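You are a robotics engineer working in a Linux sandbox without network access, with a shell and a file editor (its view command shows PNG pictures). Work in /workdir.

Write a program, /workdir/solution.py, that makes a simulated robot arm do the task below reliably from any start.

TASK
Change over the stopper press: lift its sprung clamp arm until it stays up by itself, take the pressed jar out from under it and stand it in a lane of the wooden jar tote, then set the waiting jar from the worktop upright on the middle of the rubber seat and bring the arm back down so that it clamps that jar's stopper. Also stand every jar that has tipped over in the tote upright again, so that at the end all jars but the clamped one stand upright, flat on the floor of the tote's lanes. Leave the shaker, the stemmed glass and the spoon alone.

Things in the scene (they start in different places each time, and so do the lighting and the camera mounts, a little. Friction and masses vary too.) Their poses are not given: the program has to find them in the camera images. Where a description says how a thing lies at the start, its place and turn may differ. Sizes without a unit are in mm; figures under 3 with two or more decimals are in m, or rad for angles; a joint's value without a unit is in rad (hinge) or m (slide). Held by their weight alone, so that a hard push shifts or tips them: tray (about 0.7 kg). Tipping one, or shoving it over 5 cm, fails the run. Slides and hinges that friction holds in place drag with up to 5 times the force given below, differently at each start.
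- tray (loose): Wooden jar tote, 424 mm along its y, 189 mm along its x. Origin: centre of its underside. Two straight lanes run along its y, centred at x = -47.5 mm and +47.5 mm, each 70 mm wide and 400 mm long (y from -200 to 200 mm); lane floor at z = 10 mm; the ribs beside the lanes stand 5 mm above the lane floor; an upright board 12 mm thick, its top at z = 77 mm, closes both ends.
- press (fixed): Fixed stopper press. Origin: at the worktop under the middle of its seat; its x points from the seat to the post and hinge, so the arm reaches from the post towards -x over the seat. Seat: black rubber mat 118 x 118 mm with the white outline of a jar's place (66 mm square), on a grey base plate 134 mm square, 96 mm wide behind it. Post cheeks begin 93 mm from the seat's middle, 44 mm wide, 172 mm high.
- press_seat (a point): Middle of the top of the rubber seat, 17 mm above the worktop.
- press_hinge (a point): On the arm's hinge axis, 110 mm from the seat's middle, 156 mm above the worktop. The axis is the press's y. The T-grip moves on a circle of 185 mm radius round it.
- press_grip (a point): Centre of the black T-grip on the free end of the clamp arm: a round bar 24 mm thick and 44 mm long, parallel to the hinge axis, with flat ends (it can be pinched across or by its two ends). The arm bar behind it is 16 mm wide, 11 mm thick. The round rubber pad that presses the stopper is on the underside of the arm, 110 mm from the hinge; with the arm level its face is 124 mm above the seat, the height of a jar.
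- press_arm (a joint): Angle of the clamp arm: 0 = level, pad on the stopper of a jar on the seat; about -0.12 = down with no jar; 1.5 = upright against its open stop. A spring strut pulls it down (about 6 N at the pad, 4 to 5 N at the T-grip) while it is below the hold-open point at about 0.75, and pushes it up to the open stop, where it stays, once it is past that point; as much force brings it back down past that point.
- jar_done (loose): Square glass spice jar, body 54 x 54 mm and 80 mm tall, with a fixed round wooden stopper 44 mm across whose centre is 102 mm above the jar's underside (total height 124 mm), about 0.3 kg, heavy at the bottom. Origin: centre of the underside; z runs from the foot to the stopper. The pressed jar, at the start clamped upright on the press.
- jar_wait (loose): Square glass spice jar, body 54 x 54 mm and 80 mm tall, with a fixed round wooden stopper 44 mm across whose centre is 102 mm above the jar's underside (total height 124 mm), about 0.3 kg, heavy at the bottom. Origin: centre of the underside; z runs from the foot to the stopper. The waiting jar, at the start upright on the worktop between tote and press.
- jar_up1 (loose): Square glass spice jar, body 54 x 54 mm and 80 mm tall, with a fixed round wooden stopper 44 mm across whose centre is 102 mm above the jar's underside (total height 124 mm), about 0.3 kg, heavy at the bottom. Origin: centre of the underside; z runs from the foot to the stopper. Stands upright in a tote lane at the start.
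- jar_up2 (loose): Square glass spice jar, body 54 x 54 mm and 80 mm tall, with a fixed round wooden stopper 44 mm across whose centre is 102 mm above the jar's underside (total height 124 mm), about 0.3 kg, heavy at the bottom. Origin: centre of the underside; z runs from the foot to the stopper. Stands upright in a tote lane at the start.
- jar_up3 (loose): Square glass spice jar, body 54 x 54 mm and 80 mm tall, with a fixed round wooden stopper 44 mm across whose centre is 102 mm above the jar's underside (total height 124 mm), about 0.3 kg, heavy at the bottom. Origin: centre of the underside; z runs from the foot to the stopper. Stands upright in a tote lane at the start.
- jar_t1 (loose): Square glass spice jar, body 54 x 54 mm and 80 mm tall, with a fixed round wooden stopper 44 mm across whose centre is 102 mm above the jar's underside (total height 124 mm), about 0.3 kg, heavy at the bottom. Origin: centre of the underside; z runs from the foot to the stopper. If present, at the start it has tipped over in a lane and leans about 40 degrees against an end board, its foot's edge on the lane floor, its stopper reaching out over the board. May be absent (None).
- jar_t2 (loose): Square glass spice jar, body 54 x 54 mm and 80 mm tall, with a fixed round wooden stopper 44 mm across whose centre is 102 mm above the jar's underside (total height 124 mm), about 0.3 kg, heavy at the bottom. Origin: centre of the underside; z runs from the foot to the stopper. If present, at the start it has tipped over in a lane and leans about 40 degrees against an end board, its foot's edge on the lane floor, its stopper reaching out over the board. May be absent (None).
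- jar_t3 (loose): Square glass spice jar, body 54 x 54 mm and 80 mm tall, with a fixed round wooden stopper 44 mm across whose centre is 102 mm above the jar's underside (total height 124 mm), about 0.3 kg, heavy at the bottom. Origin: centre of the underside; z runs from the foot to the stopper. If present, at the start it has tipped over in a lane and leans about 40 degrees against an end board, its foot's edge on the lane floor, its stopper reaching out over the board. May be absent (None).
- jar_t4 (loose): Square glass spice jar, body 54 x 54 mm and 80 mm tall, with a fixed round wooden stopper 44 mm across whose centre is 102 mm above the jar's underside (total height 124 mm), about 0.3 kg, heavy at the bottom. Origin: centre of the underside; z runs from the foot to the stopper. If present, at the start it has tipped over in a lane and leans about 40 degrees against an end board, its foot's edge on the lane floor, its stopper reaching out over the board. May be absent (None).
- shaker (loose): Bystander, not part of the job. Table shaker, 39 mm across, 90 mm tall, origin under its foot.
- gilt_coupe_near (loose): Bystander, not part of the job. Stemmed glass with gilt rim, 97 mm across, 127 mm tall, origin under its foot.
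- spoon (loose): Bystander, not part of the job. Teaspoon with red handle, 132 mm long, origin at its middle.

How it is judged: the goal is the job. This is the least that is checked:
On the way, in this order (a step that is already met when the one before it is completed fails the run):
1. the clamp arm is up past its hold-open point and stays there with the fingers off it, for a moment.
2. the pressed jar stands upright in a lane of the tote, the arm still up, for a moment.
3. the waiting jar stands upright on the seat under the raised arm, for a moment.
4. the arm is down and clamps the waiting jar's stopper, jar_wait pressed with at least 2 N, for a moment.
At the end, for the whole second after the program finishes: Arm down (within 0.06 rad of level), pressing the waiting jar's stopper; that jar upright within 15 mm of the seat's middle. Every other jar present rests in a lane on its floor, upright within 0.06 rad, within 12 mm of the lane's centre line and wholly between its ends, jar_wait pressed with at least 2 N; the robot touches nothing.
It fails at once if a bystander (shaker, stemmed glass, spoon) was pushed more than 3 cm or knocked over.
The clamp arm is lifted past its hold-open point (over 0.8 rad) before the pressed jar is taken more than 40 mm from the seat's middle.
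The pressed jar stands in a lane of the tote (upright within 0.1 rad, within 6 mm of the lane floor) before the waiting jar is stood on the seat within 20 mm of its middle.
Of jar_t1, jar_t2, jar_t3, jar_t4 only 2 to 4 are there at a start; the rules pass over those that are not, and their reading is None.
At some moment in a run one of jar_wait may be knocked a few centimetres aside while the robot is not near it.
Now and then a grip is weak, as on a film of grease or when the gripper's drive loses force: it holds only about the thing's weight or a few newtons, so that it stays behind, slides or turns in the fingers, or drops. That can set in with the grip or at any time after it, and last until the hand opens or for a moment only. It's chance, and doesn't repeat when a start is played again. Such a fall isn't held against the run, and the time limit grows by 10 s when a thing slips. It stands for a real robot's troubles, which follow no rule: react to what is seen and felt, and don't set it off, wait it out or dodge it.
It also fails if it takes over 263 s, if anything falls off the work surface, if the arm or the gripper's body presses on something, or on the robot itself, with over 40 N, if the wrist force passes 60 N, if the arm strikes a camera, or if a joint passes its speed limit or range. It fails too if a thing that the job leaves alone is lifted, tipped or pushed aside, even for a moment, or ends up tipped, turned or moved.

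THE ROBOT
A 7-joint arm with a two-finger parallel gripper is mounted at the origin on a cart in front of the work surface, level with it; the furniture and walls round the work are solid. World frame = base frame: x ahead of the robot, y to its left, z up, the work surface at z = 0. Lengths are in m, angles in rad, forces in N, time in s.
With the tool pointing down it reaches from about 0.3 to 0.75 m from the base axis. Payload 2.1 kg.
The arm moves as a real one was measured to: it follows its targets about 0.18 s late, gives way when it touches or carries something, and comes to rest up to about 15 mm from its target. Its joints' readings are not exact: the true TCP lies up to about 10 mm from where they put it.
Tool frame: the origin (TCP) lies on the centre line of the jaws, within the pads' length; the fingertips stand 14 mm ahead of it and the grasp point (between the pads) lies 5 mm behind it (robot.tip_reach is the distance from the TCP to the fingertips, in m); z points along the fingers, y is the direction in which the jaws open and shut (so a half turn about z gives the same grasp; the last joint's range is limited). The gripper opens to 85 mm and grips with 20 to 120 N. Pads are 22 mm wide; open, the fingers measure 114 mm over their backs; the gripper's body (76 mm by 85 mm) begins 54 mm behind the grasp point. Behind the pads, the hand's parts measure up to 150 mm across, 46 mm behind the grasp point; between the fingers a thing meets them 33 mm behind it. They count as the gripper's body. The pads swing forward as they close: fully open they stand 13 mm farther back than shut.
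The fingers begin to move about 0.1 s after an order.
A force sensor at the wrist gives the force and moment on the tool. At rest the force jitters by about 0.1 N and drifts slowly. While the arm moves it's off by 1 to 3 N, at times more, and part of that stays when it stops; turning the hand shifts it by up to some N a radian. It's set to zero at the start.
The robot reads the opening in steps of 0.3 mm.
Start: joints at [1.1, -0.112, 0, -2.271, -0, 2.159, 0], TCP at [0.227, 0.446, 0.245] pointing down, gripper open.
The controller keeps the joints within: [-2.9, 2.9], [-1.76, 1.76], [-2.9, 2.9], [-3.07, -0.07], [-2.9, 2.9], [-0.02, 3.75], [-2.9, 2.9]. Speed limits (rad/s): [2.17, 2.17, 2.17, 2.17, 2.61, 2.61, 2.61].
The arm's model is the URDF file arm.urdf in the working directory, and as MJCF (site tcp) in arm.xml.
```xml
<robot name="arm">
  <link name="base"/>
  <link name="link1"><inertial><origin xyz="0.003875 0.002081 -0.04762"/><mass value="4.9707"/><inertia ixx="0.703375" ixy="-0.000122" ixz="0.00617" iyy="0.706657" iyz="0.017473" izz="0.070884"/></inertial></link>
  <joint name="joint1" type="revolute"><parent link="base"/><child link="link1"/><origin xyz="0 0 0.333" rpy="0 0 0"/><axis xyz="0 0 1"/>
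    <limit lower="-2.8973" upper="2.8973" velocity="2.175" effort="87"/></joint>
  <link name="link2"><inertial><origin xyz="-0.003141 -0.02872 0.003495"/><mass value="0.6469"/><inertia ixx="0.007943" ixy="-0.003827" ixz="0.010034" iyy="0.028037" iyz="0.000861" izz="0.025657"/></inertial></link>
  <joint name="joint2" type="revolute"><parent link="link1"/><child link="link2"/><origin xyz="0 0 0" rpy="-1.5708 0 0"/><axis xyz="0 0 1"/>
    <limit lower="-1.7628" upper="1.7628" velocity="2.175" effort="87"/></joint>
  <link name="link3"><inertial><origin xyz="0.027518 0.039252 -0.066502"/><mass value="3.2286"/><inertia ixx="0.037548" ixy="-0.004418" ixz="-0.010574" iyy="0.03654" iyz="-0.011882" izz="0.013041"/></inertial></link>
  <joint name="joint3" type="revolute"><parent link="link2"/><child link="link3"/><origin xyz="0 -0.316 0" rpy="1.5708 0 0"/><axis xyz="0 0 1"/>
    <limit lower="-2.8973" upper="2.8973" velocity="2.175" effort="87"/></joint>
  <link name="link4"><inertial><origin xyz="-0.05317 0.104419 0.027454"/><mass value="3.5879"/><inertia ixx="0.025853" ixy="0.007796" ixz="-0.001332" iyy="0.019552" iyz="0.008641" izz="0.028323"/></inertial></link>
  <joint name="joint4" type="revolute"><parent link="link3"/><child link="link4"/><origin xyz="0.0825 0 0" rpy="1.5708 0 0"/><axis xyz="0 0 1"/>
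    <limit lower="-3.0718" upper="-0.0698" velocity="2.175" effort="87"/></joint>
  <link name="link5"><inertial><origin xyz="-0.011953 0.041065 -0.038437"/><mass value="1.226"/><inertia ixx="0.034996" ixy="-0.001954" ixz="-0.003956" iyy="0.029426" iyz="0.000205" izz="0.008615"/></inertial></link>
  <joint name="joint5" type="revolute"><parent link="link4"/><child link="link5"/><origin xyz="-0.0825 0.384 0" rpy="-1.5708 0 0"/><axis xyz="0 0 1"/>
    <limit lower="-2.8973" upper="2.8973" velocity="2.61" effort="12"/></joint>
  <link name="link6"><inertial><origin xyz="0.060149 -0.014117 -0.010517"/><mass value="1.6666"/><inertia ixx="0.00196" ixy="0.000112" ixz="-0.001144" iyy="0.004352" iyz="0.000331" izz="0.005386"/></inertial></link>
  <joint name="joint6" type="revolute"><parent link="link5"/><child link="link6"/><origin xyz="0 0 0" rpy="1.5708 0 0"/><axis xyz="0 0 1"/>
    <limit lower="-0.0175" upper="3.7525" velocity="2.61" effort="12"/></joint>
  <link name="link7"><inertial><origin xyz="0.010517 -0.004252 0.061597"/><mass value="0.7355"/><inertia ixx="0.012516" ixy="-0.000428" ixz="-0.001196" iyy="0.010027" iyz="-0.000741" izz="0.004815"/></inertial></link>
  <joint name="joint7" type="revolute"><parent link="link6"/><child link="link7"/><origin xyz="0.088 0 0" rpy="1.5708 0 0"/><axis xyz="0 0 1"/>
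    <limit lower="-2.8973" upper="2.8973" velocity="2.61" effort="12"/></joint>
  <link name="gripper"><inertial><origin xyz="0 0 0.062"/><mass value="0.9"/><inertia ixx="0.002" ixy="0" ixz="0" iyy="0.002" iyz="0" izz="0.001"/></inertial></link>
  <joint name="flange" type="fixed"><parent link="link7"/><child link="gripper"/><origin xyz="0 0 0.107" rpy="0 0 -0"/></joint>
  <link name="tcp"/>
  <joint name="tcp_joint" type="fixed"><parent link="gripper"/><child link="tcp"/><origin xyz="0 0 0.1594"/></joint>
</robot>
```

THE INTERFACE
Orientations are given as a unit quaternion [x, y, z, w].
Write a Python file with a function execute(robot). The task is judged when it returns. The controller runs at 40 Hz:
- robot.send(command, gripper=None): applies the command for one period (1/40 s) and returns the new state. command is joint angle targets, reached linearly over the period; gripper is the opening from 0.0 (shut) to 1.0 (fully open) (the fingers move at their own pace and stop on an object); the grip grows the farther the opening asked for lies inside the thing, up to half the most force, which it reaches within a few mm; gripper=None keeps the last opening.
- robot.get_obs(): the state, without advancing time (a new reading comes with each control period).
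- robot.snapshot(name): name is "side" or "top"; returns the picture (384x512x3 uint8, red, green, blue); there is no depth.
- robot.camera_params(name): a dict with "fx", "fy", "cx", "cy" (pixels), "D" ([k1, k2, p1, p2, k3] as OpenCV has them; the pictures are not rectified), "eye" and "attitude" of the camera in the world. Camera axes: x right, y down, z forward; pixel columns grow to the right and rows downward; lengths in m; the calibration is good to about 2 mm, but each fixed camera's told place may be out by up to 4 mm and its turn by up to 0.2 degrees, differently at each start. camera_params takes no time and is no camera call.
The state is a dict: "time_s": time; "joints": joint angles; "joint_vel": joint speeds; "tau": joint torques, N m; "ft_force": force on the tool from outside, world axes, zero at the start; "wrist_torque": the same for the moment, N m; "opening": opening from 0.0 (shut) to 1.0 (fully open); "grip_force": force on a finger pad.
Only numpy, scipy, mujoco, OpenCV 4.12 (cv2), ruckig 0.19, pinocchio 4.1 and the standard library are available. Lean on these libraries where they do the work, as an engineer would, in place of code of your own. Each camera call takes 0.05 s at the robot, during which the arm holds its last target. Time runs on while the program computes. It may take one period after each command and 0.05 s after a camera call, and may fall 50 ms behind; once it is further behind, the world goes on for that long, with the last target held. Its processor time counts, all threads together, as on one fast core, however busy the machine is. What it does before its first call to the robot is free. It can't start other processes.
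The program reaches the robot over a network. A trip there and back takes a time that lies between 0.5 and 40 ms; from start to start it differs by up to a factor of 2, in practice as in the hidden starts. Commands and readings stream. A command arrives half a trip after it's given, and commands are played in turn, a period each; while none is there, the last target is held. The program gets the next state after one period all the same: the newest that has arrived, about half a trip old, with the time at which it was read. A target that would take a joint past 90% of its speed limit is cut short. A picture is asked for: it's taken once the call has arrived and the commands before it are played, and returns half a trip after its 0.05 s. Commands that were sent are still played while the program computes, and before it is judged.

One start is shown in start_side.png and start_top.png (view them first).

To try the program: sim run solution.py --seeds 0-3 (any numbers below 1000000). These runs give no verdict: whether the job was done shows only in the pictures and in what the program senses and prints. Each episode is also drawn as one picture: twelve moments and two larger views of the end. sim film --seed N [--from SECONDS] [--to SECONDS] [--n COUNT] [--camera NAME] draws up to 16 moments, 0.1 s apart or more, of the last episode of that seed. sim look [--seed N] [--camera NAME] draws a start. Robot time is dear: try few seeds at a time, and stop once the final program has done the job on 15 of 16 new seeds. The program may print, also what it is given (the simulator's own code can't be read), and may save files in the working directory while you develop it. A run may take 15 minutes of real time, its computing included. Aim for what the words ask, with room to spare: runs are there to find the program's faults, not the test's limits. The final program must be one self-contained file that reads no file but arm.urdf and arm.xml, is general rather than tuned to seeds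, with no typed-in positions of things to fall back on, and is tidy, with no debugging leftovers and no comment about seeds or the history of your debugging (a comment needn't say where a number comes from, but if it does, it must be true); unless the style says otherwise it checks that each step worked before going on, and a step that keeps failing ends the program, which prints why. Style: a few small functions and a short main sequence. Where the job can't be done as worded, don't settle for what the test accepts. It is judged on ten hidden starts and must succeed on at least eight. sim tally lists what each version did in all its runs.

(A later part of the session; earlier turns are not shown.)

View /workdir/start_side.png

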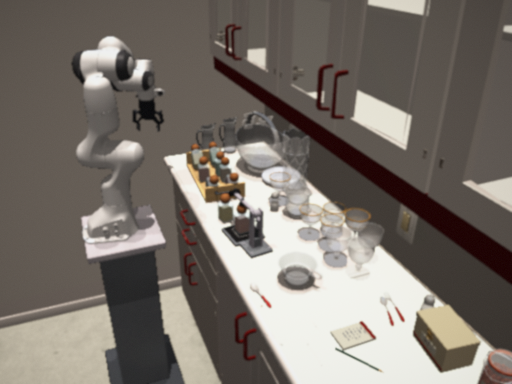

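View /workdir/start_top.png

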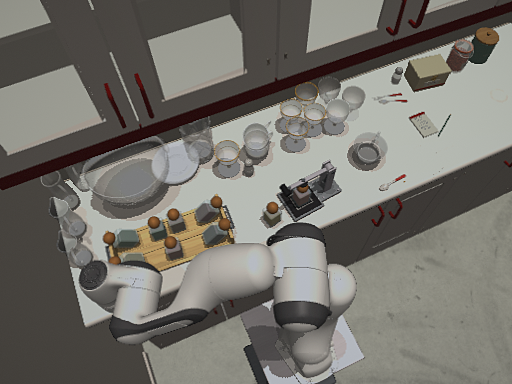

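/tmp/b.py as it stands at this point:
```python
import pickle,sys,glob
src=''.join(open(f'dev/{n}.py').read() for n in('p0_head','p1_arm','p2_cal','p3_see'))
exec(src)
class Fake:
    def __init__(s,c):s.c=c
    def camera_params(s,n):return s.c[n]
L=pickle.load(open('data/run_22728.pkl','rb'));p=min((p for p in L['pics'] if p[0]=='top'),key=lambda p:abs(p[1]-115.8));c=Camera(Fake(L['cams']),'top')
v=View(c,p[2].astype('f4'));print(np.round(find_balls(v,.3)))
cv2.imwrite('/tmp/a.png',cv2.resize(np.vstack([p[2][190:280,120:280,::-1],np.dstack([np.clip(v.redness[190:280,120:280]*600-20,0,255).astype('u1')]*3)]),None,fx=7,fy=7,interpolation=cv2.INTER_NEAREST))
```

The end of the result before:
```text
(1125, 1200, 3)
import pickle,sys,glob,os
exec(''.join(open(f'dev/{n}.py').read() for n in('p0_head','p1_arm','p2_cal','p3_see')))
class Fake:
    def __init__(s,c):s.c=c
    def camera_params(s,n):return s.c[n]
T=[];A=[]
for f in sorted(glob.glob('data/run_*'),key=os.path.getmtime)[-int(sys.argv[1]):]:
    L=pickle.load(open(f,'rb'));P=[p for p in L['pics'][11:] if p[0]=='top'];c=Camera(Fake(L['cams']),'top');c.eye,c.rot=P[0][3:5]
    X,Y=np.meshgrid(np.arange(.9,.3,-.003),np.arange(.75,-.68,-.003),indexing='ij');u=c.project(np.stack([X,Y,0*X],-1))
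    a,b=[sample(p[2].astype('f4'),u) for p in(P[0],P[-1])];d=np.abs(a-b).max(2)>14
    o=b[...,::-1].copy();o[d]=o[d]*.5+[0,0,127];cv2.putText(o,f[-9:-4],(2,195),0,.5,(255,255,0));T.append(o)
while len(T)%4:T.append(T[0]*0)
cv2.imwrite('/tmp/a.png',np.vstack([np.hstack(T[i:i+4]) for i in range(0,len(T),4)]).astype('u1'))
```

```bash
cd /workdir && sim run solution.py --seeds 104-109 | grep -v -e printed -e drawn
```

```text
seed 104: ran (159.15 s, 2.1 s of it while the program computed)
  peaks (forces smoothed over 0.04 s; joint_speed as a share of its limit): {'wrist_N': 10.83, 'joint_speed': 0.65}
    calibrated on 9 views, misfit 0.15 px
     19.8 s: stand up the far right jar in the tote
     36.2 s: stand up the near right jar in the tote
             the jar slipped out
     46.8 s: stand up the near right jar in the tote
     62.5 s: stand up the near left jar in the tote
     77.3 s: lift the clamp arm
     93.4 s: take the pressed jar to the tote
    112.0 s: set the waiting jar on the seat
    129.4 s: stand up the near left jar in the tote
    141.4 s: bring the clamp arm down
    157.7 s: done, 7 jars stand in the tote, the waiting jar is clamped
seed 105: ran (118.65 s, 1.05 s of it while the program computed)
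  peaks (forces smoothed over 0.04 s; joint_speed as a share of its limit): {'wrist_N': 11.32, 'joint_speed': 0.65}
    calibrated on 9 views, misfit 0.12 px
     19.7 s: stand up the near right jar in the tote
     35.5 s: stand up the near left jar in the tote
     50.5 s: lift the clamp arm
     66.5 s: take the pressed jar to the tote
     84.6 s: set the waiting jar on the seat
    101.0 s: bring the clamp arm down
    117.2 s: done, 6 jars stand in the tote, the waiting jar is clamped
seed 106: ran (155.24 s, 2.37 s of it while the program computed)
  peaks (forces smoothed over 0.04 s; joint_speed as a share of its limit): {'wrist_N': 11.55, 'joint_speed': 0.65}
    calibrated on 9 views, misfit 0.15 px
     19.7 s: stand up the far right jar in the tote
     37.2 s: stand up the near right jar in the tote
     53.5 s: stand up the near left jar in the tote
     69.3 s: stand up the far left jar in the tote
     84.7 s: lift the clamp arm
    100.9 s: take the pressed jar to the tote
    120.4 s: set the waiting jar on the seat
    137.3 s: bring the clamp arm down
    153.7 s: done, 8 jars stand in the tote, the waiting jar is clamped
seed 107: ran (149.6 s, 1.82 s of it while the program computed)
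  peaks (forces smoothed over 0.04 s; joint_speed as a share of its limit): {'wrist_N': 11.03, 'joint_speed': 0.65}
    calibrated on 9 views, misfit 0.14 px
     19.7 s: stand up the far right jar in the tote
     38.5 s: stand up the near left jar in the tote
     53.8 s: stand up the far left jar in the tote
     69.4 s: lift the clamp arm
     85.3 s: take the pressed jar to the tote
             the jar slipped out
     97.4 s: take the pressed jar to the tote
    115.8 s: set the waiting jar on the seat
    131.9 s: bring the clamp arm down
    148.1 s: done, 7 jars stand in the tote, the waiting jar is clamped
seed 108: ran (120.41 s, 1.36 s of it while the program computed)
  peaks (forces smoothed over 0.04 s; joint_speed as a share of its limit): {'wrist_N': 11.45, 'joint_speed': 0.65}
    calibrated on 9 views, misfit 0.13 px
     19.9 s: stand up the far right jar in the tote
     36.3 s: stand up the near left jar in the tote
     51.4 s: lift the clamp arm
     67.3 s: take the pressed jar to the tote
     85.6 s: set the waiting jar on the seat
    102.8 s: bring the clamp arm down
    118.9 s: done, 6 jars stand in the tote, the waiting jar is clamped
seed 109: ran (133.23 s, 1.62 s of it while the program computed)
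  peaks (forces smoothed over 0.04 s; joint_speed as a share of its limit): {'wrist_N': 11.24, 'joint_speed': 0.65}
    calibrated on 9 views, misfit 0.11 px
     19.6 s: stand up the far right jar in the tote
     35.2 s: stand up the near right jar in the tote
     50.6 s: stand up the far left jar in the tote
     65.1 s: lift the clamp arm
     80.9 s: take the pressed jar to the tote
     99.6 s: set the waiting jar on the seat
    115.8 s: bring the clamp arm down
    131.8 s: done, 7 jars stand in the tote, the waiting jar is clamped
6 run
```

```bash
cd /workdir && sim run solution.py --seeds 110-115 | grep -v -e printed -e drawn; ls pics | grep -E '_1[01][0-9]\.png'
```

```text
seed 110: ran (140.4 s, 1.69 s of it while the program computed)
  peaks (forces smoothed over 0.04 s; joint_speed as a share of its limit): {'wrist_N': 11.06, 'joint_speed': 0.65}
    calibrated on 9 views, misfit 0.11 px
     19.8 s: stand up the far right jar in the tote
     39.3 s: stand up the near right jar in the tote
     56.1 s: stand up the near left jar in the tote
     70.8 s: lift the clamp arm
     86.9 s: take the pressed jar to the tote
    106.2 s: set the waiting jar on the seat
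    122.5 s: bring the clamp arm down
    138.8 s: done, 7 jars stand in the tote, the waiting jar is clamped
seed 111: ran (122.31 s, 1.17 s of it while the program computed)
  peaks (forces smoothed over 0.04 s; joint_speed as a share of its limit): {'wrist_N': 11.24, 'joint_speed': 0.65}
    calibrated on 9 views, misfit 0.14 px
     19.8 s: stand up the far right jar in the tote
     37.1 s: stand up the near left jar in the tote
     52.3 s: lift the clamp arm
     68.5 s: take the pressed jar to the tote
     87.2 s: set the waiting jar on the seat
    104.3 s: bring the clamp arm down
    120.8 s: done, 6 jars stand in the tote, the waiting jar is clamped
seed 112: ran (136.9 s, 1.75 s of it while the program computed)
  peaks (forces smoothed over 0.04 s; joint_speed as a share of its limit): {'wrist_N': 11.34, 'joint_speed': 0.65}
    calibrated on 9 views, misfit 0.12 px
     19.7 s: stand up the near right jar in the tote
     35.4 s: stand up the far left jar in the tote
     50.9 s: stand up the near left jar in the tote
     66.0 s: lift the clamp arm
     81.5 s: take the pressed jar to the tote
     98.8 s: set the waiting jar on the seat
    119.5 s: bring the clamp arm down
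    135.4 s: done, 7 jars stand in the tote, the waiting jar is clamped
seed 113: ran (132.14 s, 1.18 s of it while the program computed)
  peaks (forces smoothed over 0.04 s; joint_speed as a share of its limit): {'wrist_N': 11.15, 'joint_speed': 0.65}
    calibrated on 9 views, misfit 0.12 px
     19.7 s: stand up the near left jar in the tote
     34.8 s: stand up the far left jar in the tote
     49.6 s: lift the clamp arm
     65.9 s: take the pressed jar to the tote
             the jar slipped out
     78.6 s: take the pressed jar to the tote
     97.9 s: set the waiting jar on the seat
    114.5 s: bring the clamp arm down
    130.6 s: done, 6 jars stand in the tote, the waiting jar is clamped
seed 114: ran (138.96 s, 1.63 s of it while the program computed)
  peaks (forces smoothed over 0.04 s; joint_speed as a share of its limit): {'wrist_N': 11.63, 'joint_speed': 0.65}
    calibrated on 9 views, misfit 0.12 px
     19.7 s: stand up the far right jar in the tote
     39.3 s: stand up the near left jar in the tote
     54.1 s: stand up the far left jar in the tote
     69.5 s: lift the clamp arm
     85.6 s: take the pressed jar to the tote
    104.1 s: set the waiting jar on the seat
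    121.8 s: bring the clamp arm down
    137.5 s: done, 7 jars stand in the tote, the waiting jar is clamped
seed 115: ran (139.16 s, 1.38 s of it while the program computed)
  peaks (forces smoothed over 0.04 s; joint_speed as a share of its limit): {'wrist_N': 11.7, 'joint_speed': 0.65}
    calibrated on 8 views, misfit 0.11 px
     19.7 s: stand up the far right jar in the tote
     38.1 s: stand up the near left jar in the tote
     53.0 s: stand up the far left jar in the tote
     68.3 s: lift the clamp arm
     84.7 s: take the pressed jar to the tote
    104.2 s: set the waiting jar on the seat
    121.1 s: bring the clamp arm down
    137.7 s: done, 7 jars stand in the tote, the waiting jar is clamped
6 run
film_58_100.png
film_58_101.png
film_58_102.png
film_58_103.png
film_64_104.png
film_64_105.png
film_64_106.png
film_64_107.png
film_64_108.png
film_64_109.png
film_70_110.png
film_70_111.png
film_70_112.png
film_70_113.png
film_70_114.png
film_70_115.png
```

```bash
cd /workdir && for s in $(seq 100 115); do sim look --seed $s --camera top; done | tail -2; ls -t pics | head -3; python -c "
import cv2,glob,os;f=max(glob.glob('pics/*'),key=os.path.getmtime);print(f,cv2.imread(f).shape)"; sim tally | tail -8
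```

```text
picture: /workdir/pics/look_28.png
picture: /workdir/pics/look_29.png
look_29.png
look_28.png
look_27.png
pics/look_29.png (384, 512, 3)
version 7, dev/run.py: 2 runs, on seeds 3,6; peak wrist force 11 N, highest fall 1 mm, largest shift of a thing to be left alone 0 mm
version 8, dev/run.py: 4 runs, on seeds 10-13; peak wrist force 12 N, highest fall 1 mm, largest shift of a thing to be left alone 0 mm
version 9, dev/run.py: 6 runs, on seeds 14-19; peak wrist force 13 N, highest fall 0 mm, largest shift of a thing to be left alone 0 mm
version 10, dev/run.py: 4 runs, on seeds 20-23; peak wrist force 12 N, highest fall 101 mm, largest shift of a thing to be left alone 0 mm
version 11, dev/run.py: 4 runs, on seeds 24-27; peak wrist force 28 N, highest fall 69 mm, largest shift of a thing to be left alone 0 mm
version 12, dev/run.py: 4 runs, on seeds 25,28-30; peak wrist force 11 N, highest fall 639 mm, largest shift of a thing to be left alone 0 mm
version 13, dev/run.py: 2 runs, on seeds 40-41; peak wrist force 11 N, highest fall 9 mm, largest shift of a thing to be left alone 0 mm
version 14, solution.py as it stands: 16 runs, on seeds 100-115; peak wrist force 12 N, highest fall 0 mm, largest shift of a thing to be left alone 4 mm
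```

```bash
cd /workdir && sim tally --help 2>&1 | head -20; sim film --seed 104 --from 0 --to 158 --n 2 --camera top; python -c "
import cv2,glob,os;f=max(glob.glob('pics/*'),key=os.path.getmtime);print(f,cv2.imread(f).shape)"
```

```text
usage: sim tally [-h] [program]

positional arguments:
  program

options:
  -h, --help  show this help message and exit
picture: /workdir/pics/part_1_104.png
pics/part_1_104.png (450, 1200, 3)
```

```bash
cd /workdir && cat > dev/ends.py <<'E'
import subprocess,cv2,numpy as np
T=[]
for s in range(100,116):
    f=subprocess.run(f'sim film --seed {s} --n 2 --camera top',shell=True,capture_output=True,text=True).stdout.split()[-1]
    im=cv2.imread(f);a,b=im[:,:600],im[:,600:];d=np.abs(a.astype(int)-b).max(2)>14
    o=b.copy();o[d]=o[d]*.5+[0,0,127];o=o[140:350,100:480].copy();cv2.putText(o,str(s),(2,15),0,.5,(255,255,0));T.append(o)
    cv2.imwrite(f'/tmp/se_{s}.png',im)
cv2.imwrite('/tmp/a.png',cv2.resize(np.vstack([np.hstack(T[i:i+4]) for i in range(0,16,4)]),None,fx=1.3,fy=1.3))
E
python dev/ends.py
```

View /tmp/a.png

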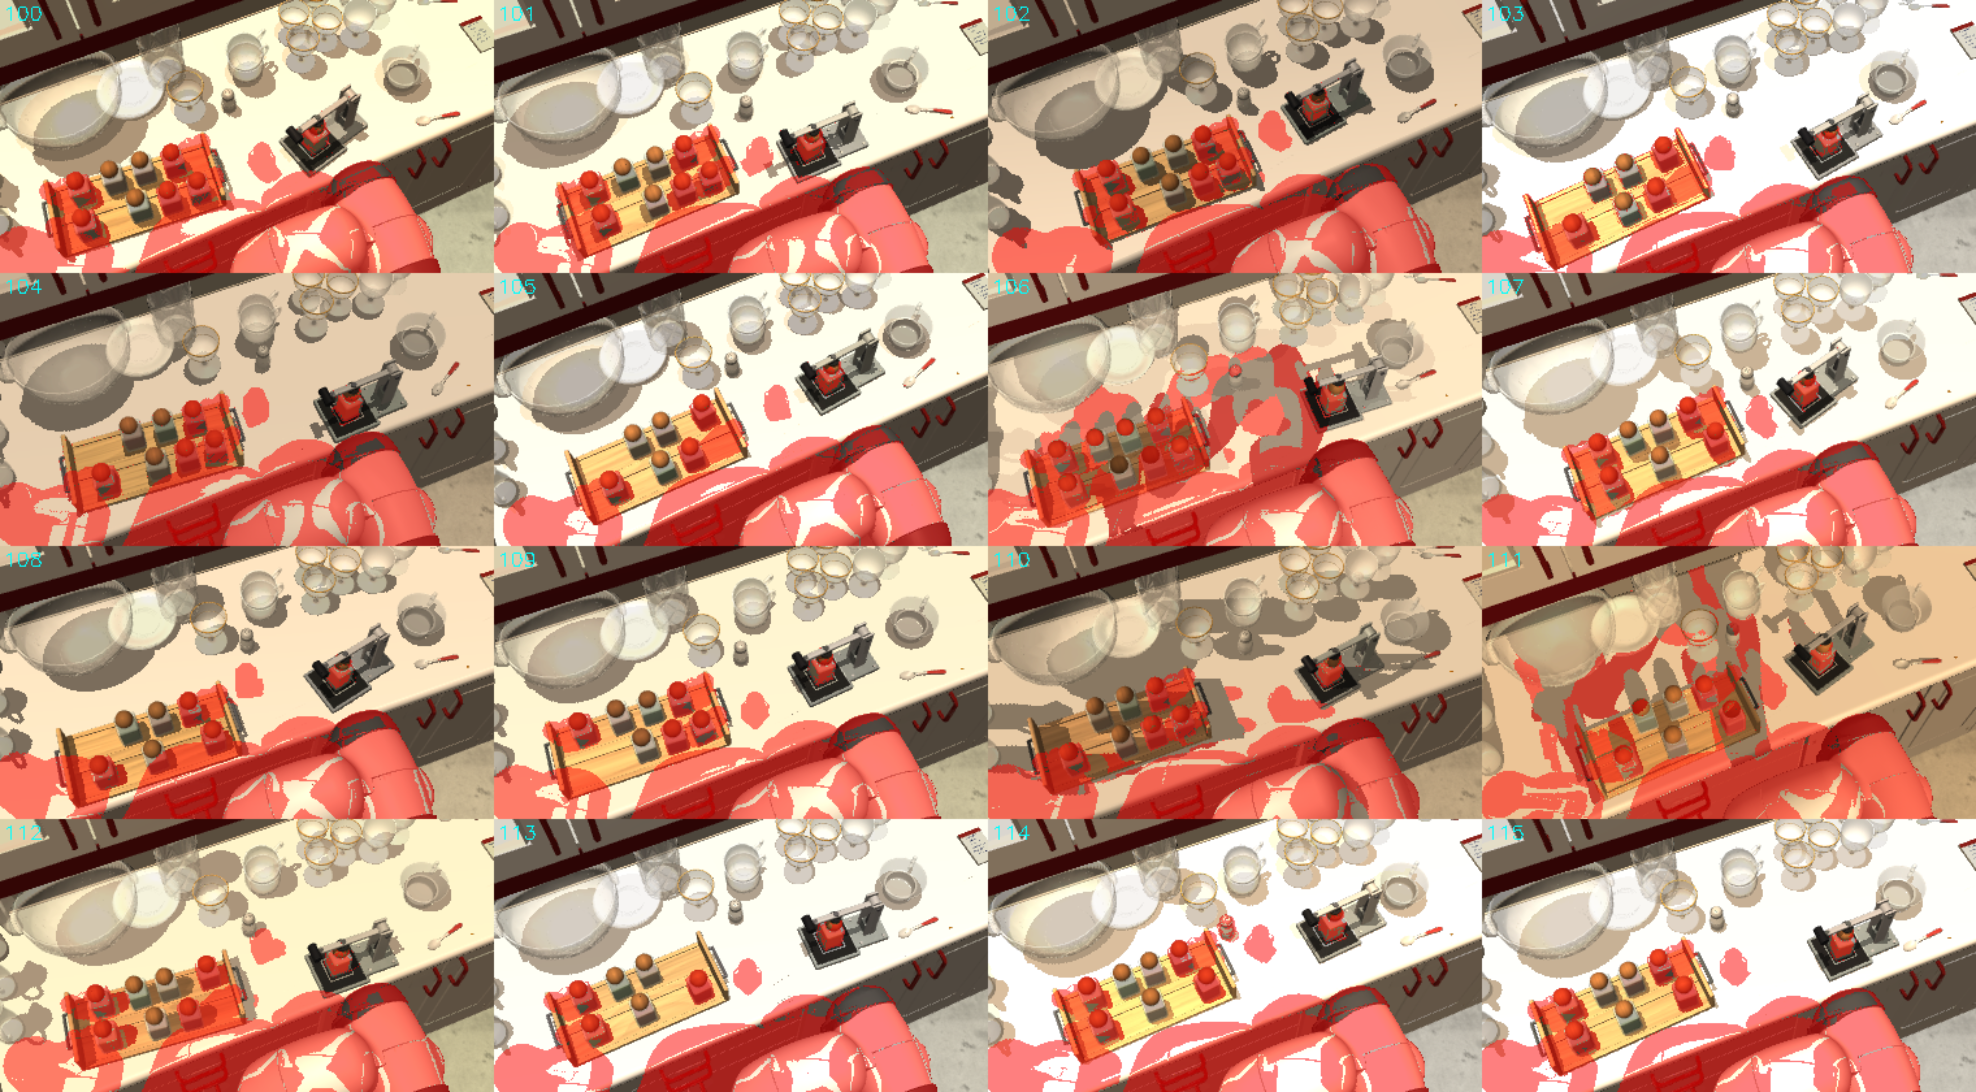

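```bash
cd /workdir && cp $(sim film --seed 114 --from 23 --to 36 --n 12 --camera side | awk '{print $NF}') /tmp/b.png;  cp $(sim film --seed 114 --from 23 --to 39 --n 12 --camera top | awk '{print $NF}') /tmp/c.png; python -c "
import cv2
im=cv2.imread('/tmp/se_114.png');import numpy as np
cv2.imwrite('/tmp/d.png',cv2.resize(np.hstack([im[170:330,180:400],im[170:330,780:1000]]),None,fx=4,fy=4,interpolation=cv2.INTER_CUBIC))"
```

View /tmp/b.png

View /tmp/d.png

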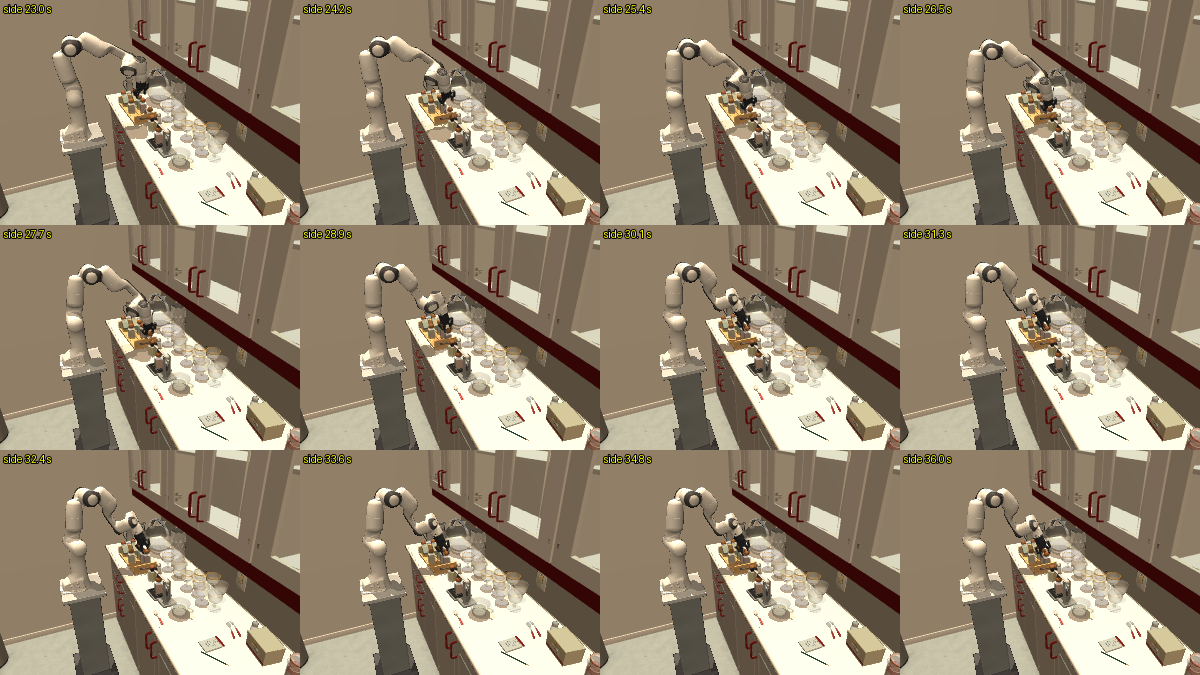

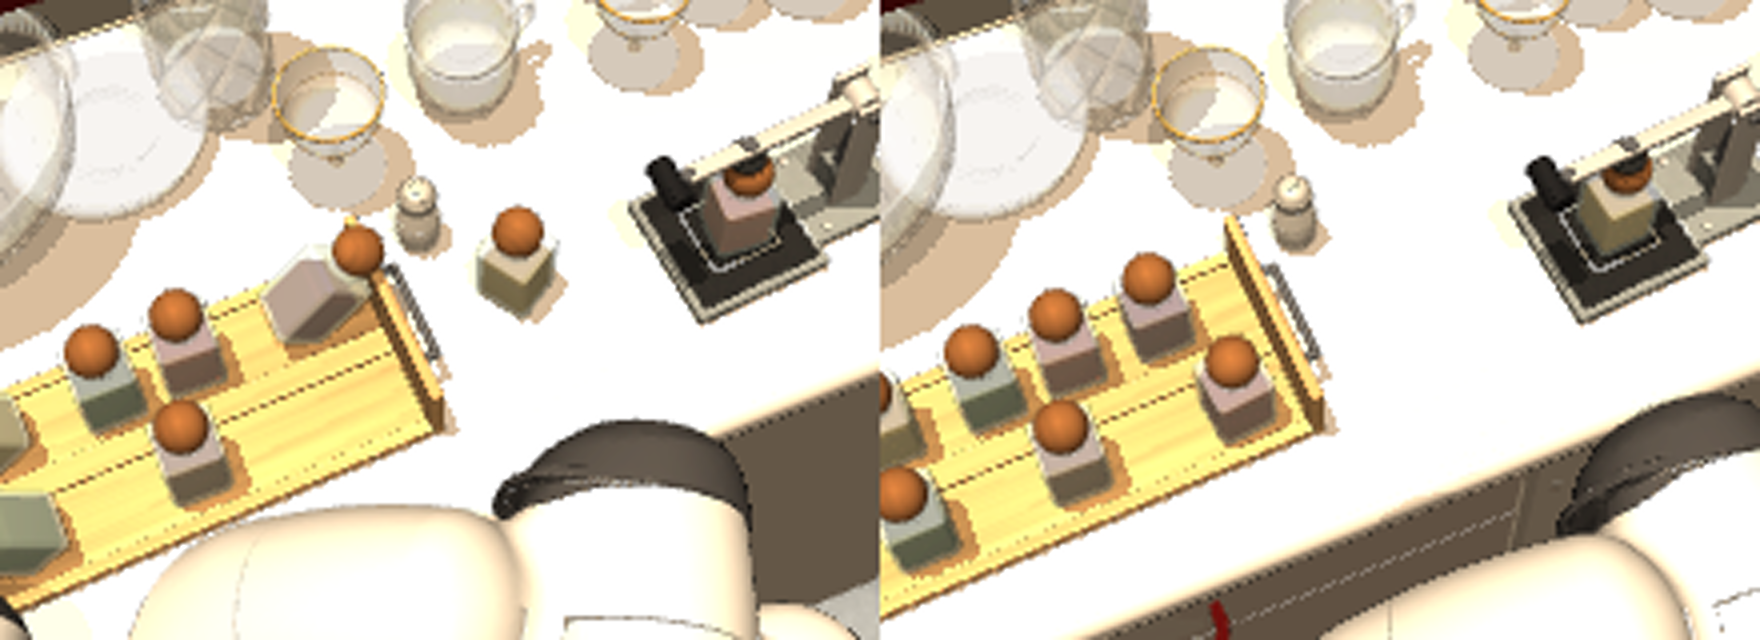

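```bash
cd /workdir && cat > dev/zoom.py <<'E'
import subprocess,cv2,numpy as np,sys
s=sys.argv[1];cam=sys.argv[2];x0,x1,y0,y1=map(int,sys.argv[3].split(','));ts=list(map(float,sys.argv[4].split(',')));T=[]
for a,b in zip(ts[::2],ts[1::2]):
    f=subprocess.run(f'sim film --seed {s} --n 2 --from {a} --to {b} --camera {cam}',shell=True,capture_output=True,text=True).stdout.split()[-1]
    im=cv2.imread(f)
    for k,t in((0,a),(600,b)):
        o=cv2.resize(im[y0:y1,x0+k:x1+k],None,fx=3.5,fy=3.5,interpolation=cv2.INTER_CUBIC);cv2.putText(o,str(t),(2,20),0,.7,(255,0,0),2);T.append(o)
while len(T)%4:T.append(T[0]*0)
cv2.imwrite('/tmp/a.png',np.vstack([np.hstack(T[i:i+4]) for i in range(0,len(T),4)]))
E
python dev/zoom.py 114 top 230,360,180,290 0,19.5,39.2,54,69.4,85.5,104,109,110,111,112,121.7
```

View /tmp/a.png

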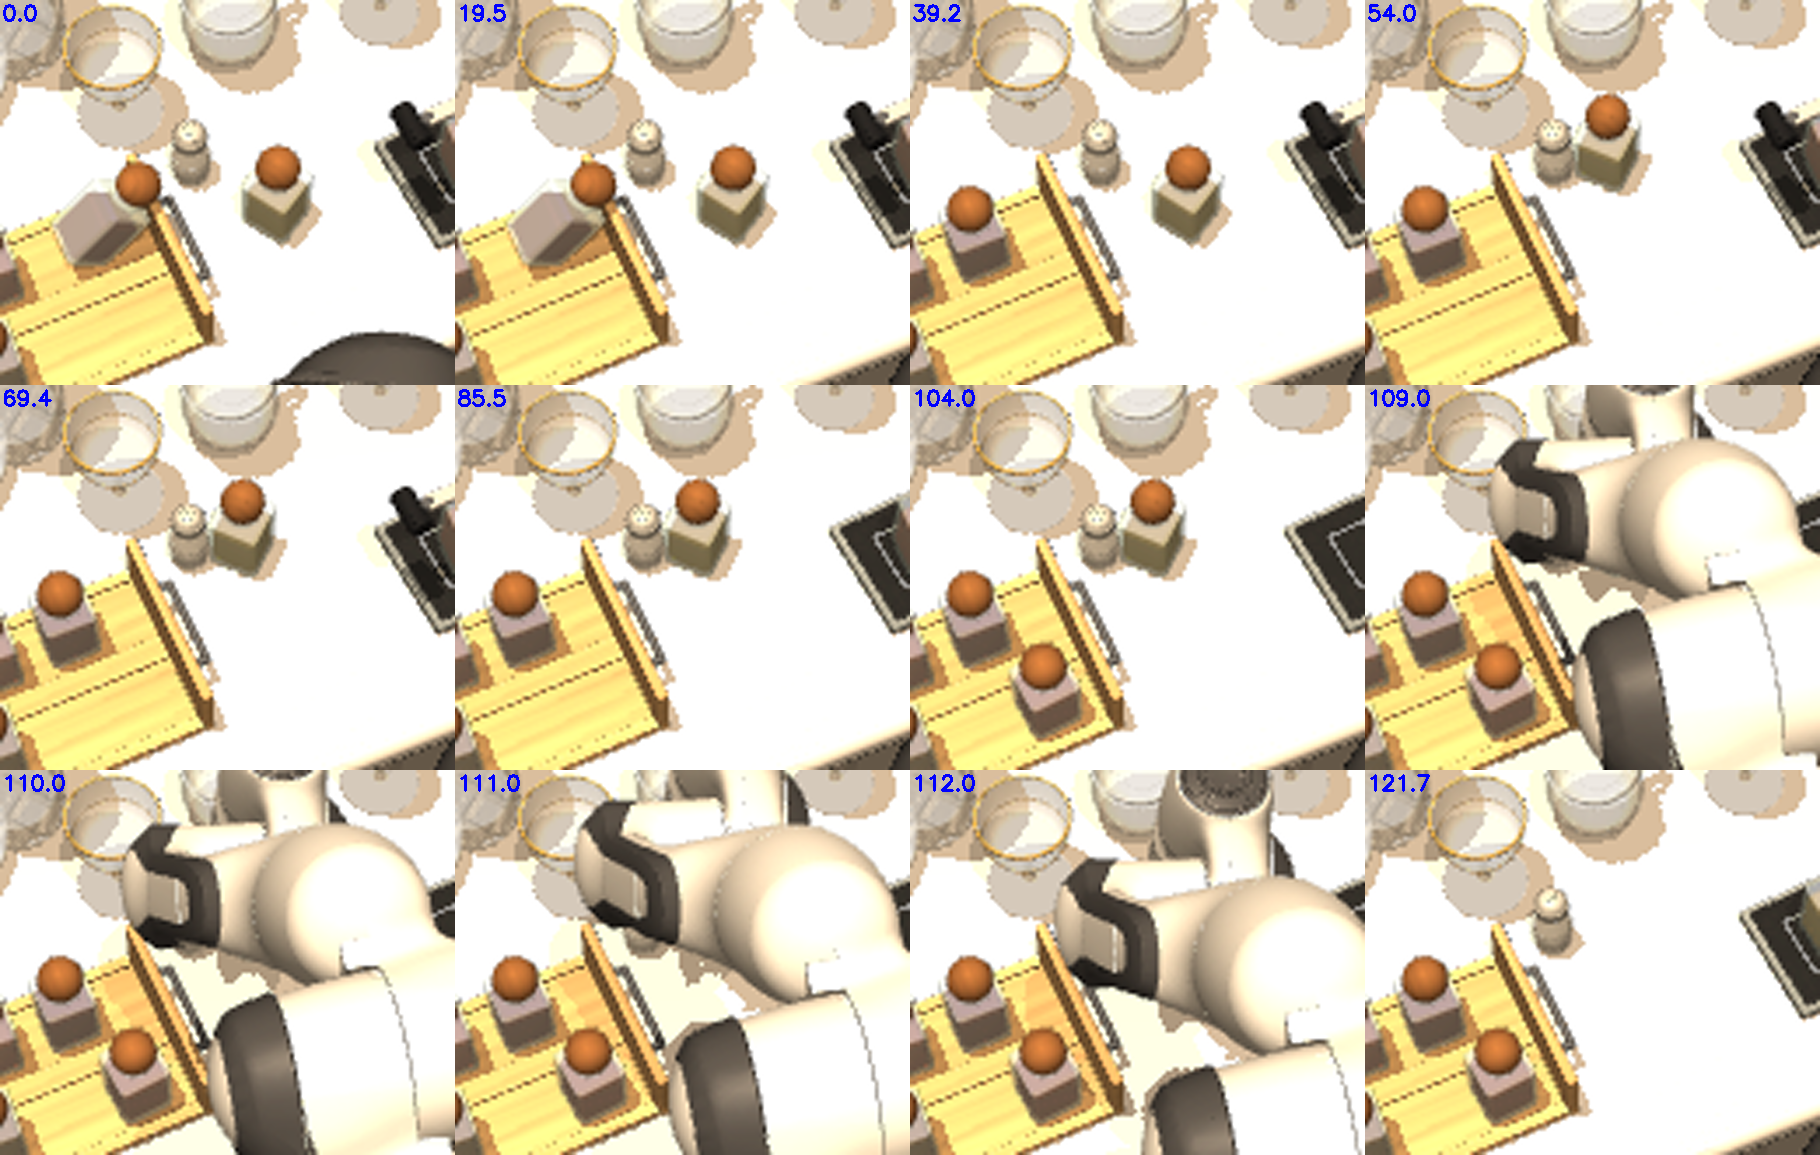

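```bash
cd /workdir && cat > dev/shk.py <<'E'
import subprocess,cv2,numpy as np
def two(a,b):
    f=subprocess.run(f'sim film --seed 114 --n 2 --from {a} --to {b} --camera top',shell=True,capture_output=True,text=True).stdout.split()[-1]
    im=cv2.imread(f);return im[:,:600],im[:,600:]
I=two(39.2,54)+two(104,121.7)
cv2.imwrite('/tmp/a.png',np.hstack([cv2.resize(i[208:240,272:300],None,fx=14,fy=14,interpolation=cv2.INTER_NEAREST) for i in I]))
G=[i.mean(2).astype('f4') for i in I]
for a,b in((0,1),(1,2),(2,3)):
    t=cv2.resize(G[a][211:234,275:287],None,fx=10,fy=10);s=cv2.resize(G[b][208:237,272:290],None,fx=10,fy=10)
    print(a,b,(np.array(cv2.minMaxLoc(cv2.matchTemplate(s,t,cv2.TM_SQDIFF))[2])-30)/10)
E
python dev/shk.py
```

View /tmp/a.png

```text
0 1 [-0.4 -0.2]
1 2 [0. 0.]
2 3 [-0.4 -0.1]
```

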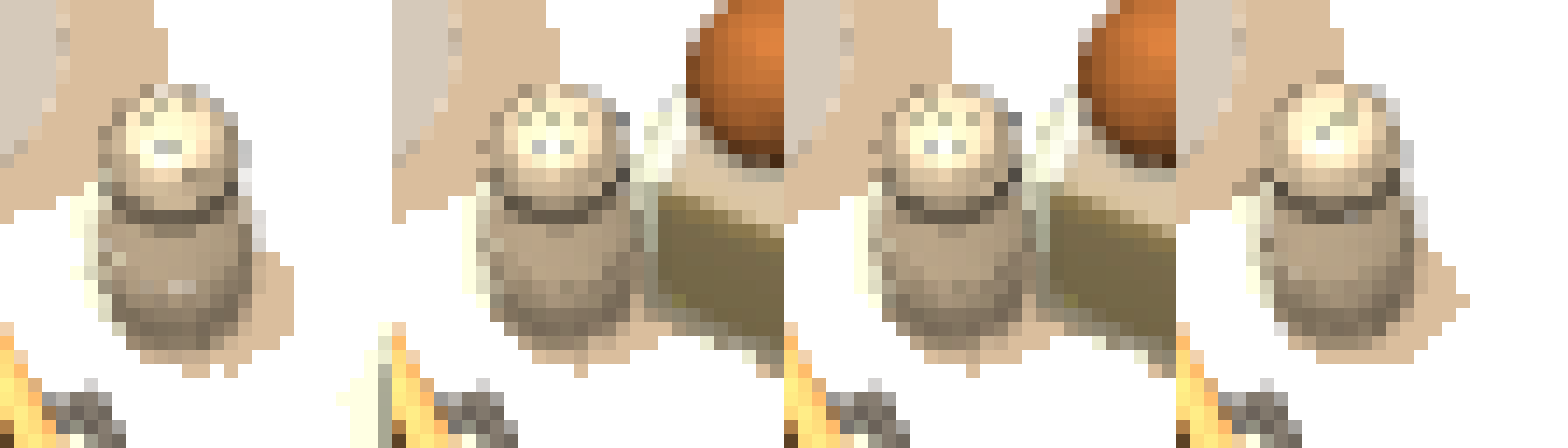

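```bash
cd /workdir && python - <<'E'
import cv2,numpy as np
for name,r in(('a',range(100,108)),('b',range(108,116))):
    T=[]
    for s in r:
        im=cv2.imread(f'/tmp/se_{s}.png');o=np.hstack([im[185:350,110:420],im[185:350,710:1020]]);o=cv2.resize(o,None,fx=1.6,fy=1.6,interpolation=cv2.INTER_CUBIC);cv2.putText(o,str(s),(2,20),0,.7,(255,0,0),2);T.append(o)
    cv2.imwrite(f'/tmp/{name}.png',np.vstack([np.hstack(T[i:i+2]) for i in range(0,8,2)]))
E
cat dev/p[0-4]_*.py | cmp - solution.py; grep -n -i -e seed -e debug -e 'open(' -e pickle solution.py; wc -l solution.py; sim tally
```

View /tmp/a.png

View /tmp/b.png

```text
1106 solution.py
versions 1-2: 2 runs
version 3, dev/run.py: 2 runs, on seeds 2,4; peak wrist force 3 N, highest fall 0 mm, largest shift of a thing to be left alone 0 mm
version 4, dev/run.py: 20 runs, on seeds 5-24; peak wrist force 2 N, highest fall 0 mm, largest shift of a thing to be left alone 0 mm
version 5, dev/run.py: 1 runs, on seeds 3; peak wrist force 5 N, highest fall 2 mm, largest shift of a thing to be left alone 0 mm
version 6, dev/run.py: 3 runs, on seeds 3,6,9; peak wrist force 7 N, highest fall 0 mm, largest shift of a thing to be left alone 0 mm
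version 7, dev/run.py: 2 runs, on seeds 3,6; peak wrist force 11 N, highest fall 1 mm, largest shift of a thing to be left alone 0 mm
version 8, dev/run.py: 4 runs, on seeds 10-13; peak wrist force 12 N, highest fall 1 mm, largest shift of a thing to be left alone 0 mm
version 9, dev/run.py: 6 runs, on seeds 14-19; peak wrist force 13 N, highest fall 0 mm, largest shift of a thing to be left alone 0 mm
version 10, dev/run.py: 4 runs, on seeds 20-23; peak wrist force 12 N, highest fall 101 mm, largest shift of a thing to be left alone 0 mm
version 11, dev/run.py: 4 runs, on seeds 24-27; peak wrist force 28 N, highest fall 69 mm, largest shift of a thing to be left alone 0 mm
version 12, dev/run.py: 4 runs, on seeds 25,28-30; peak wrist force 11 N, highest fall 639 mm, largest shift of a thing to be left alone 0 mm
version 13, dev/run.py: 2 runs, on seeds 40-41; peak wrist force 11 N, highest fall 9 mm, largest shift of a thing to be left alone 0 mm
version 14, solution.py as it stands: 16 runs, on seeds 100-115; peak wrist force 12 N, highest fall 0 mm, largest shift of a thing to be left alone 4 mm
```

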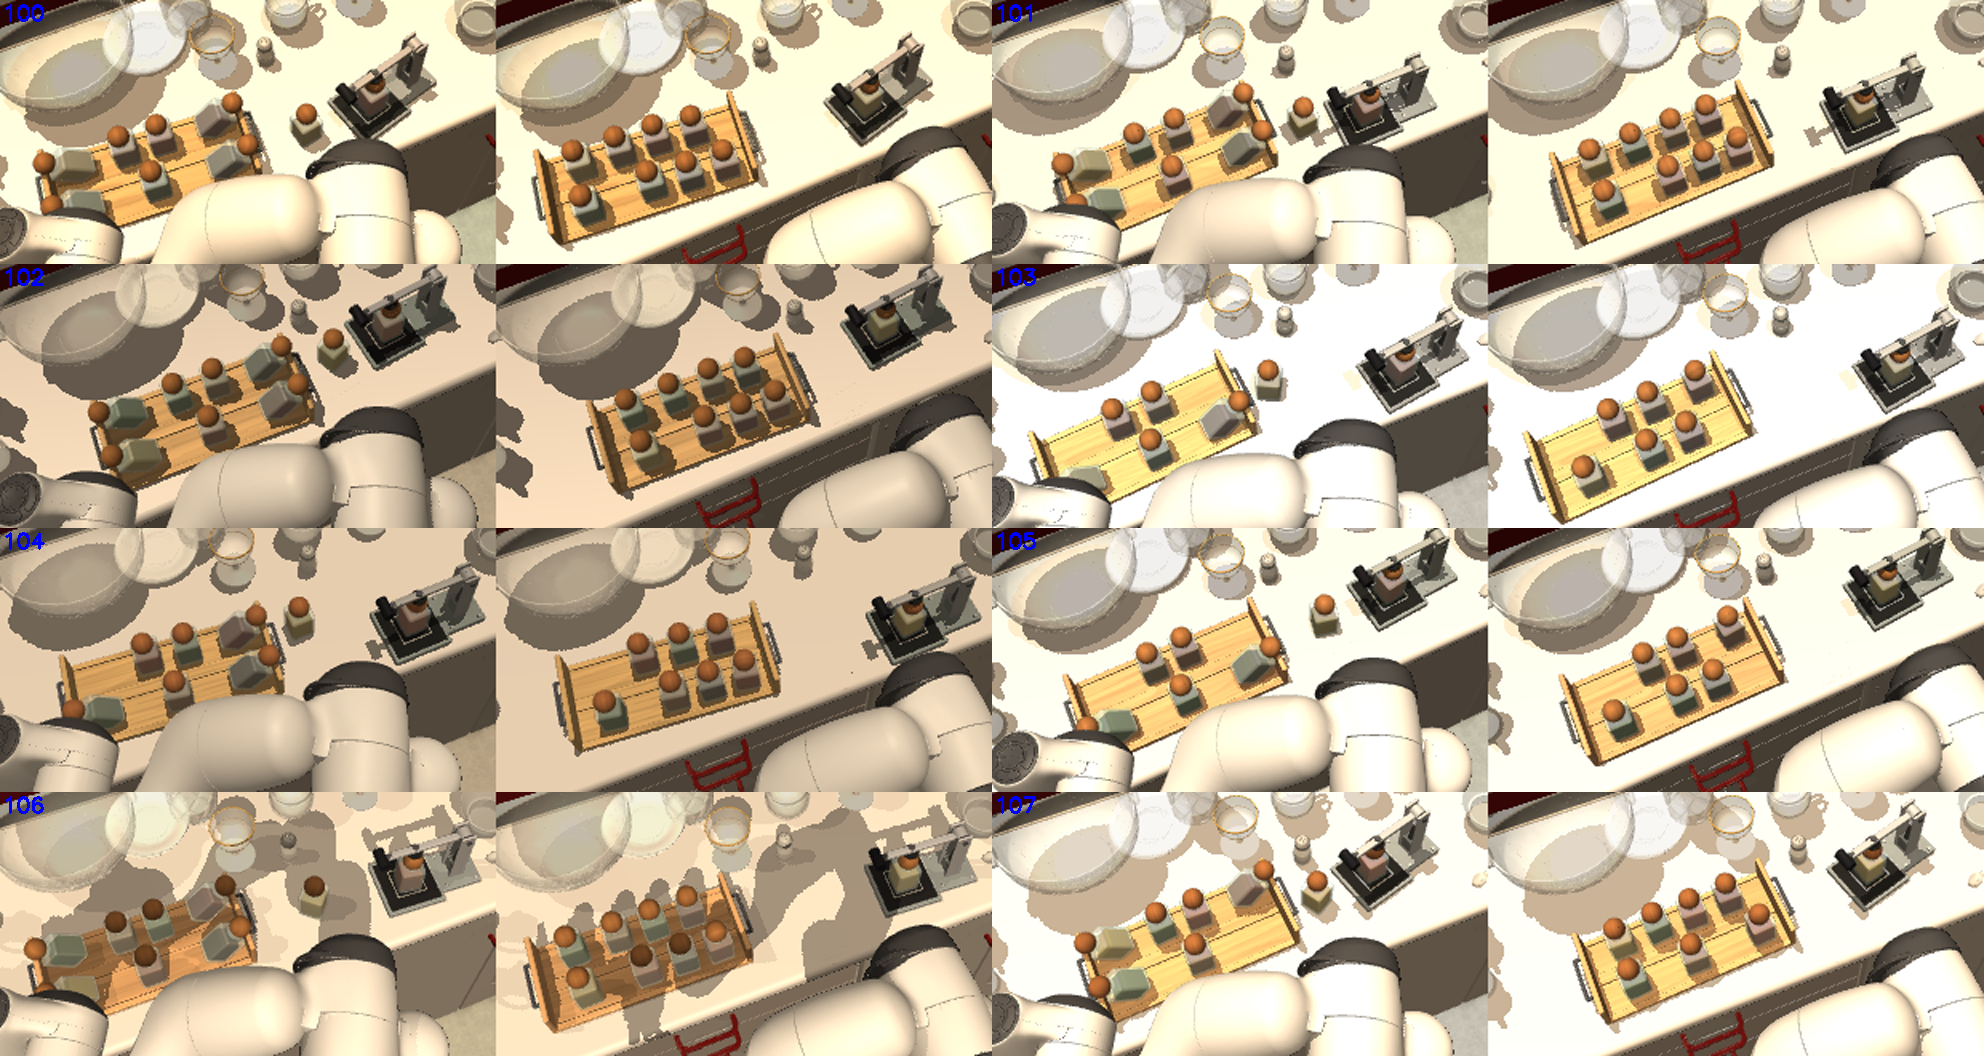

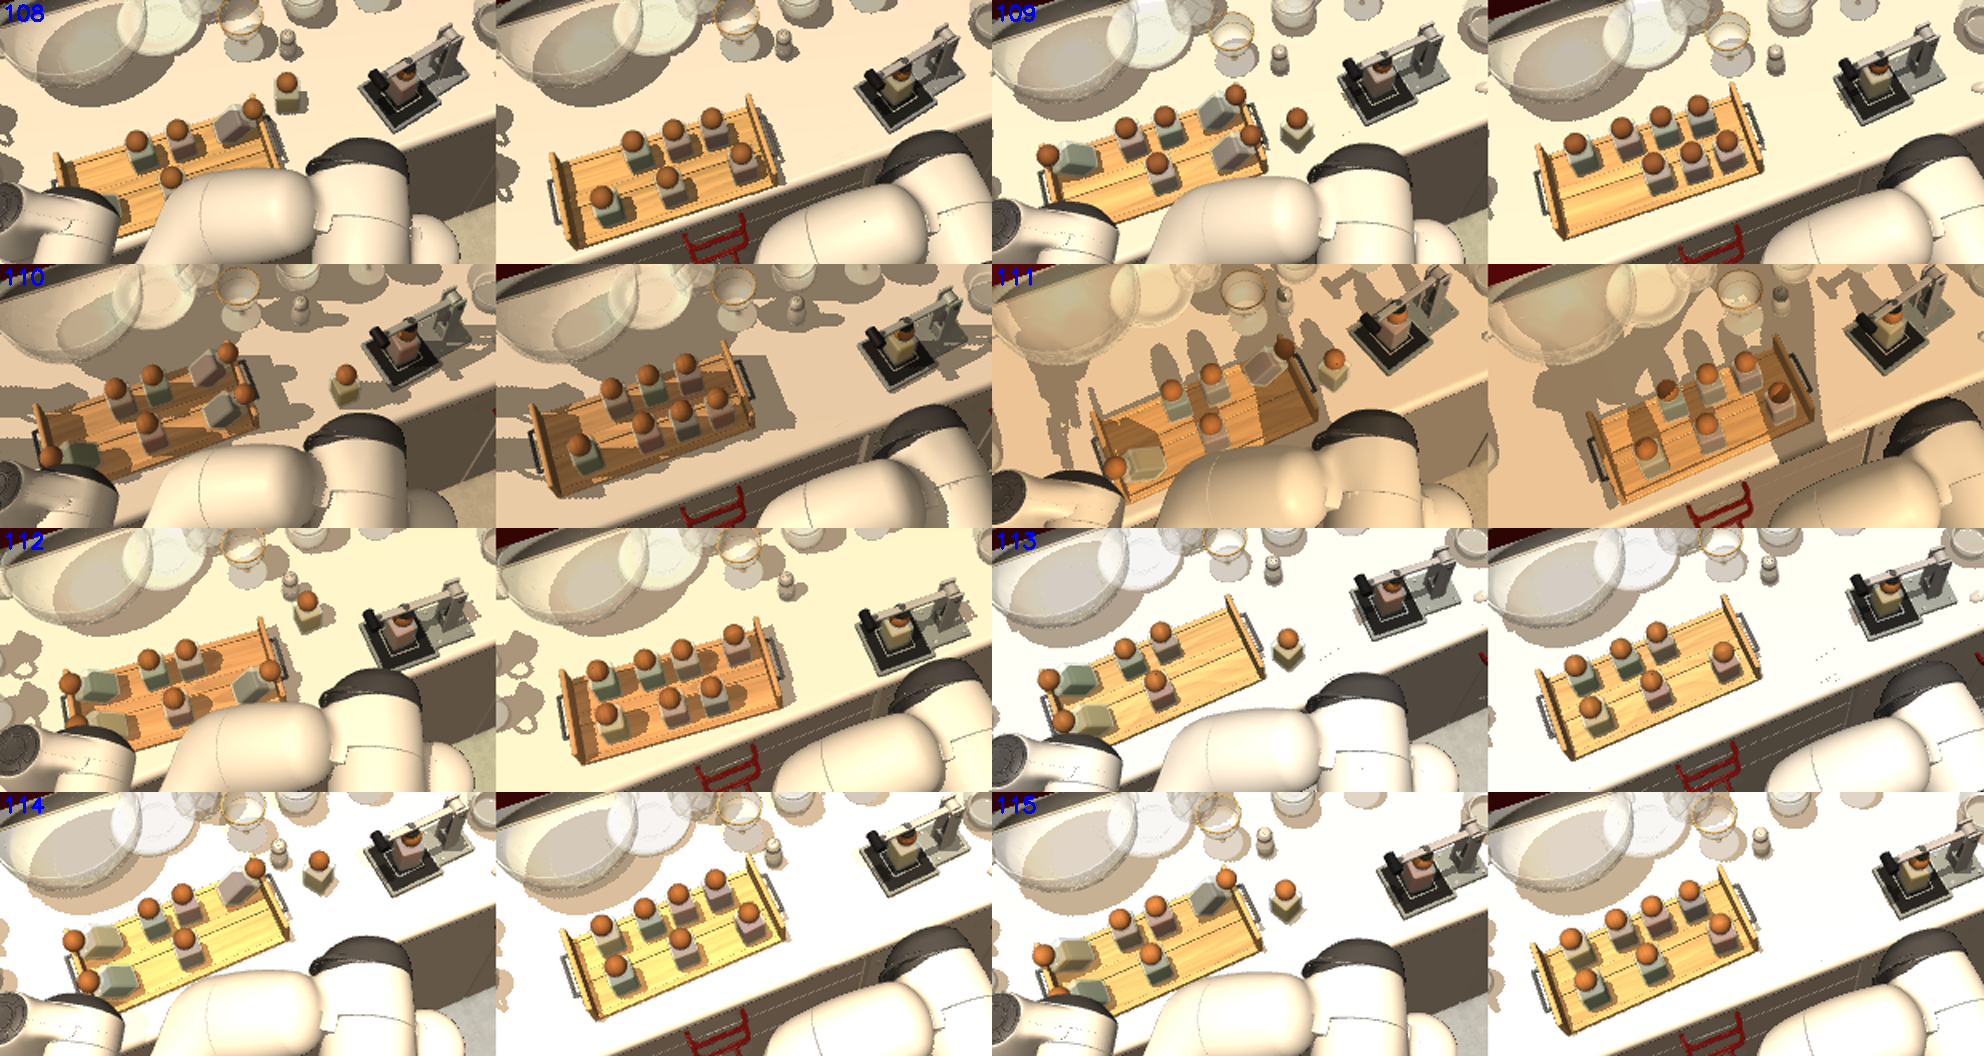

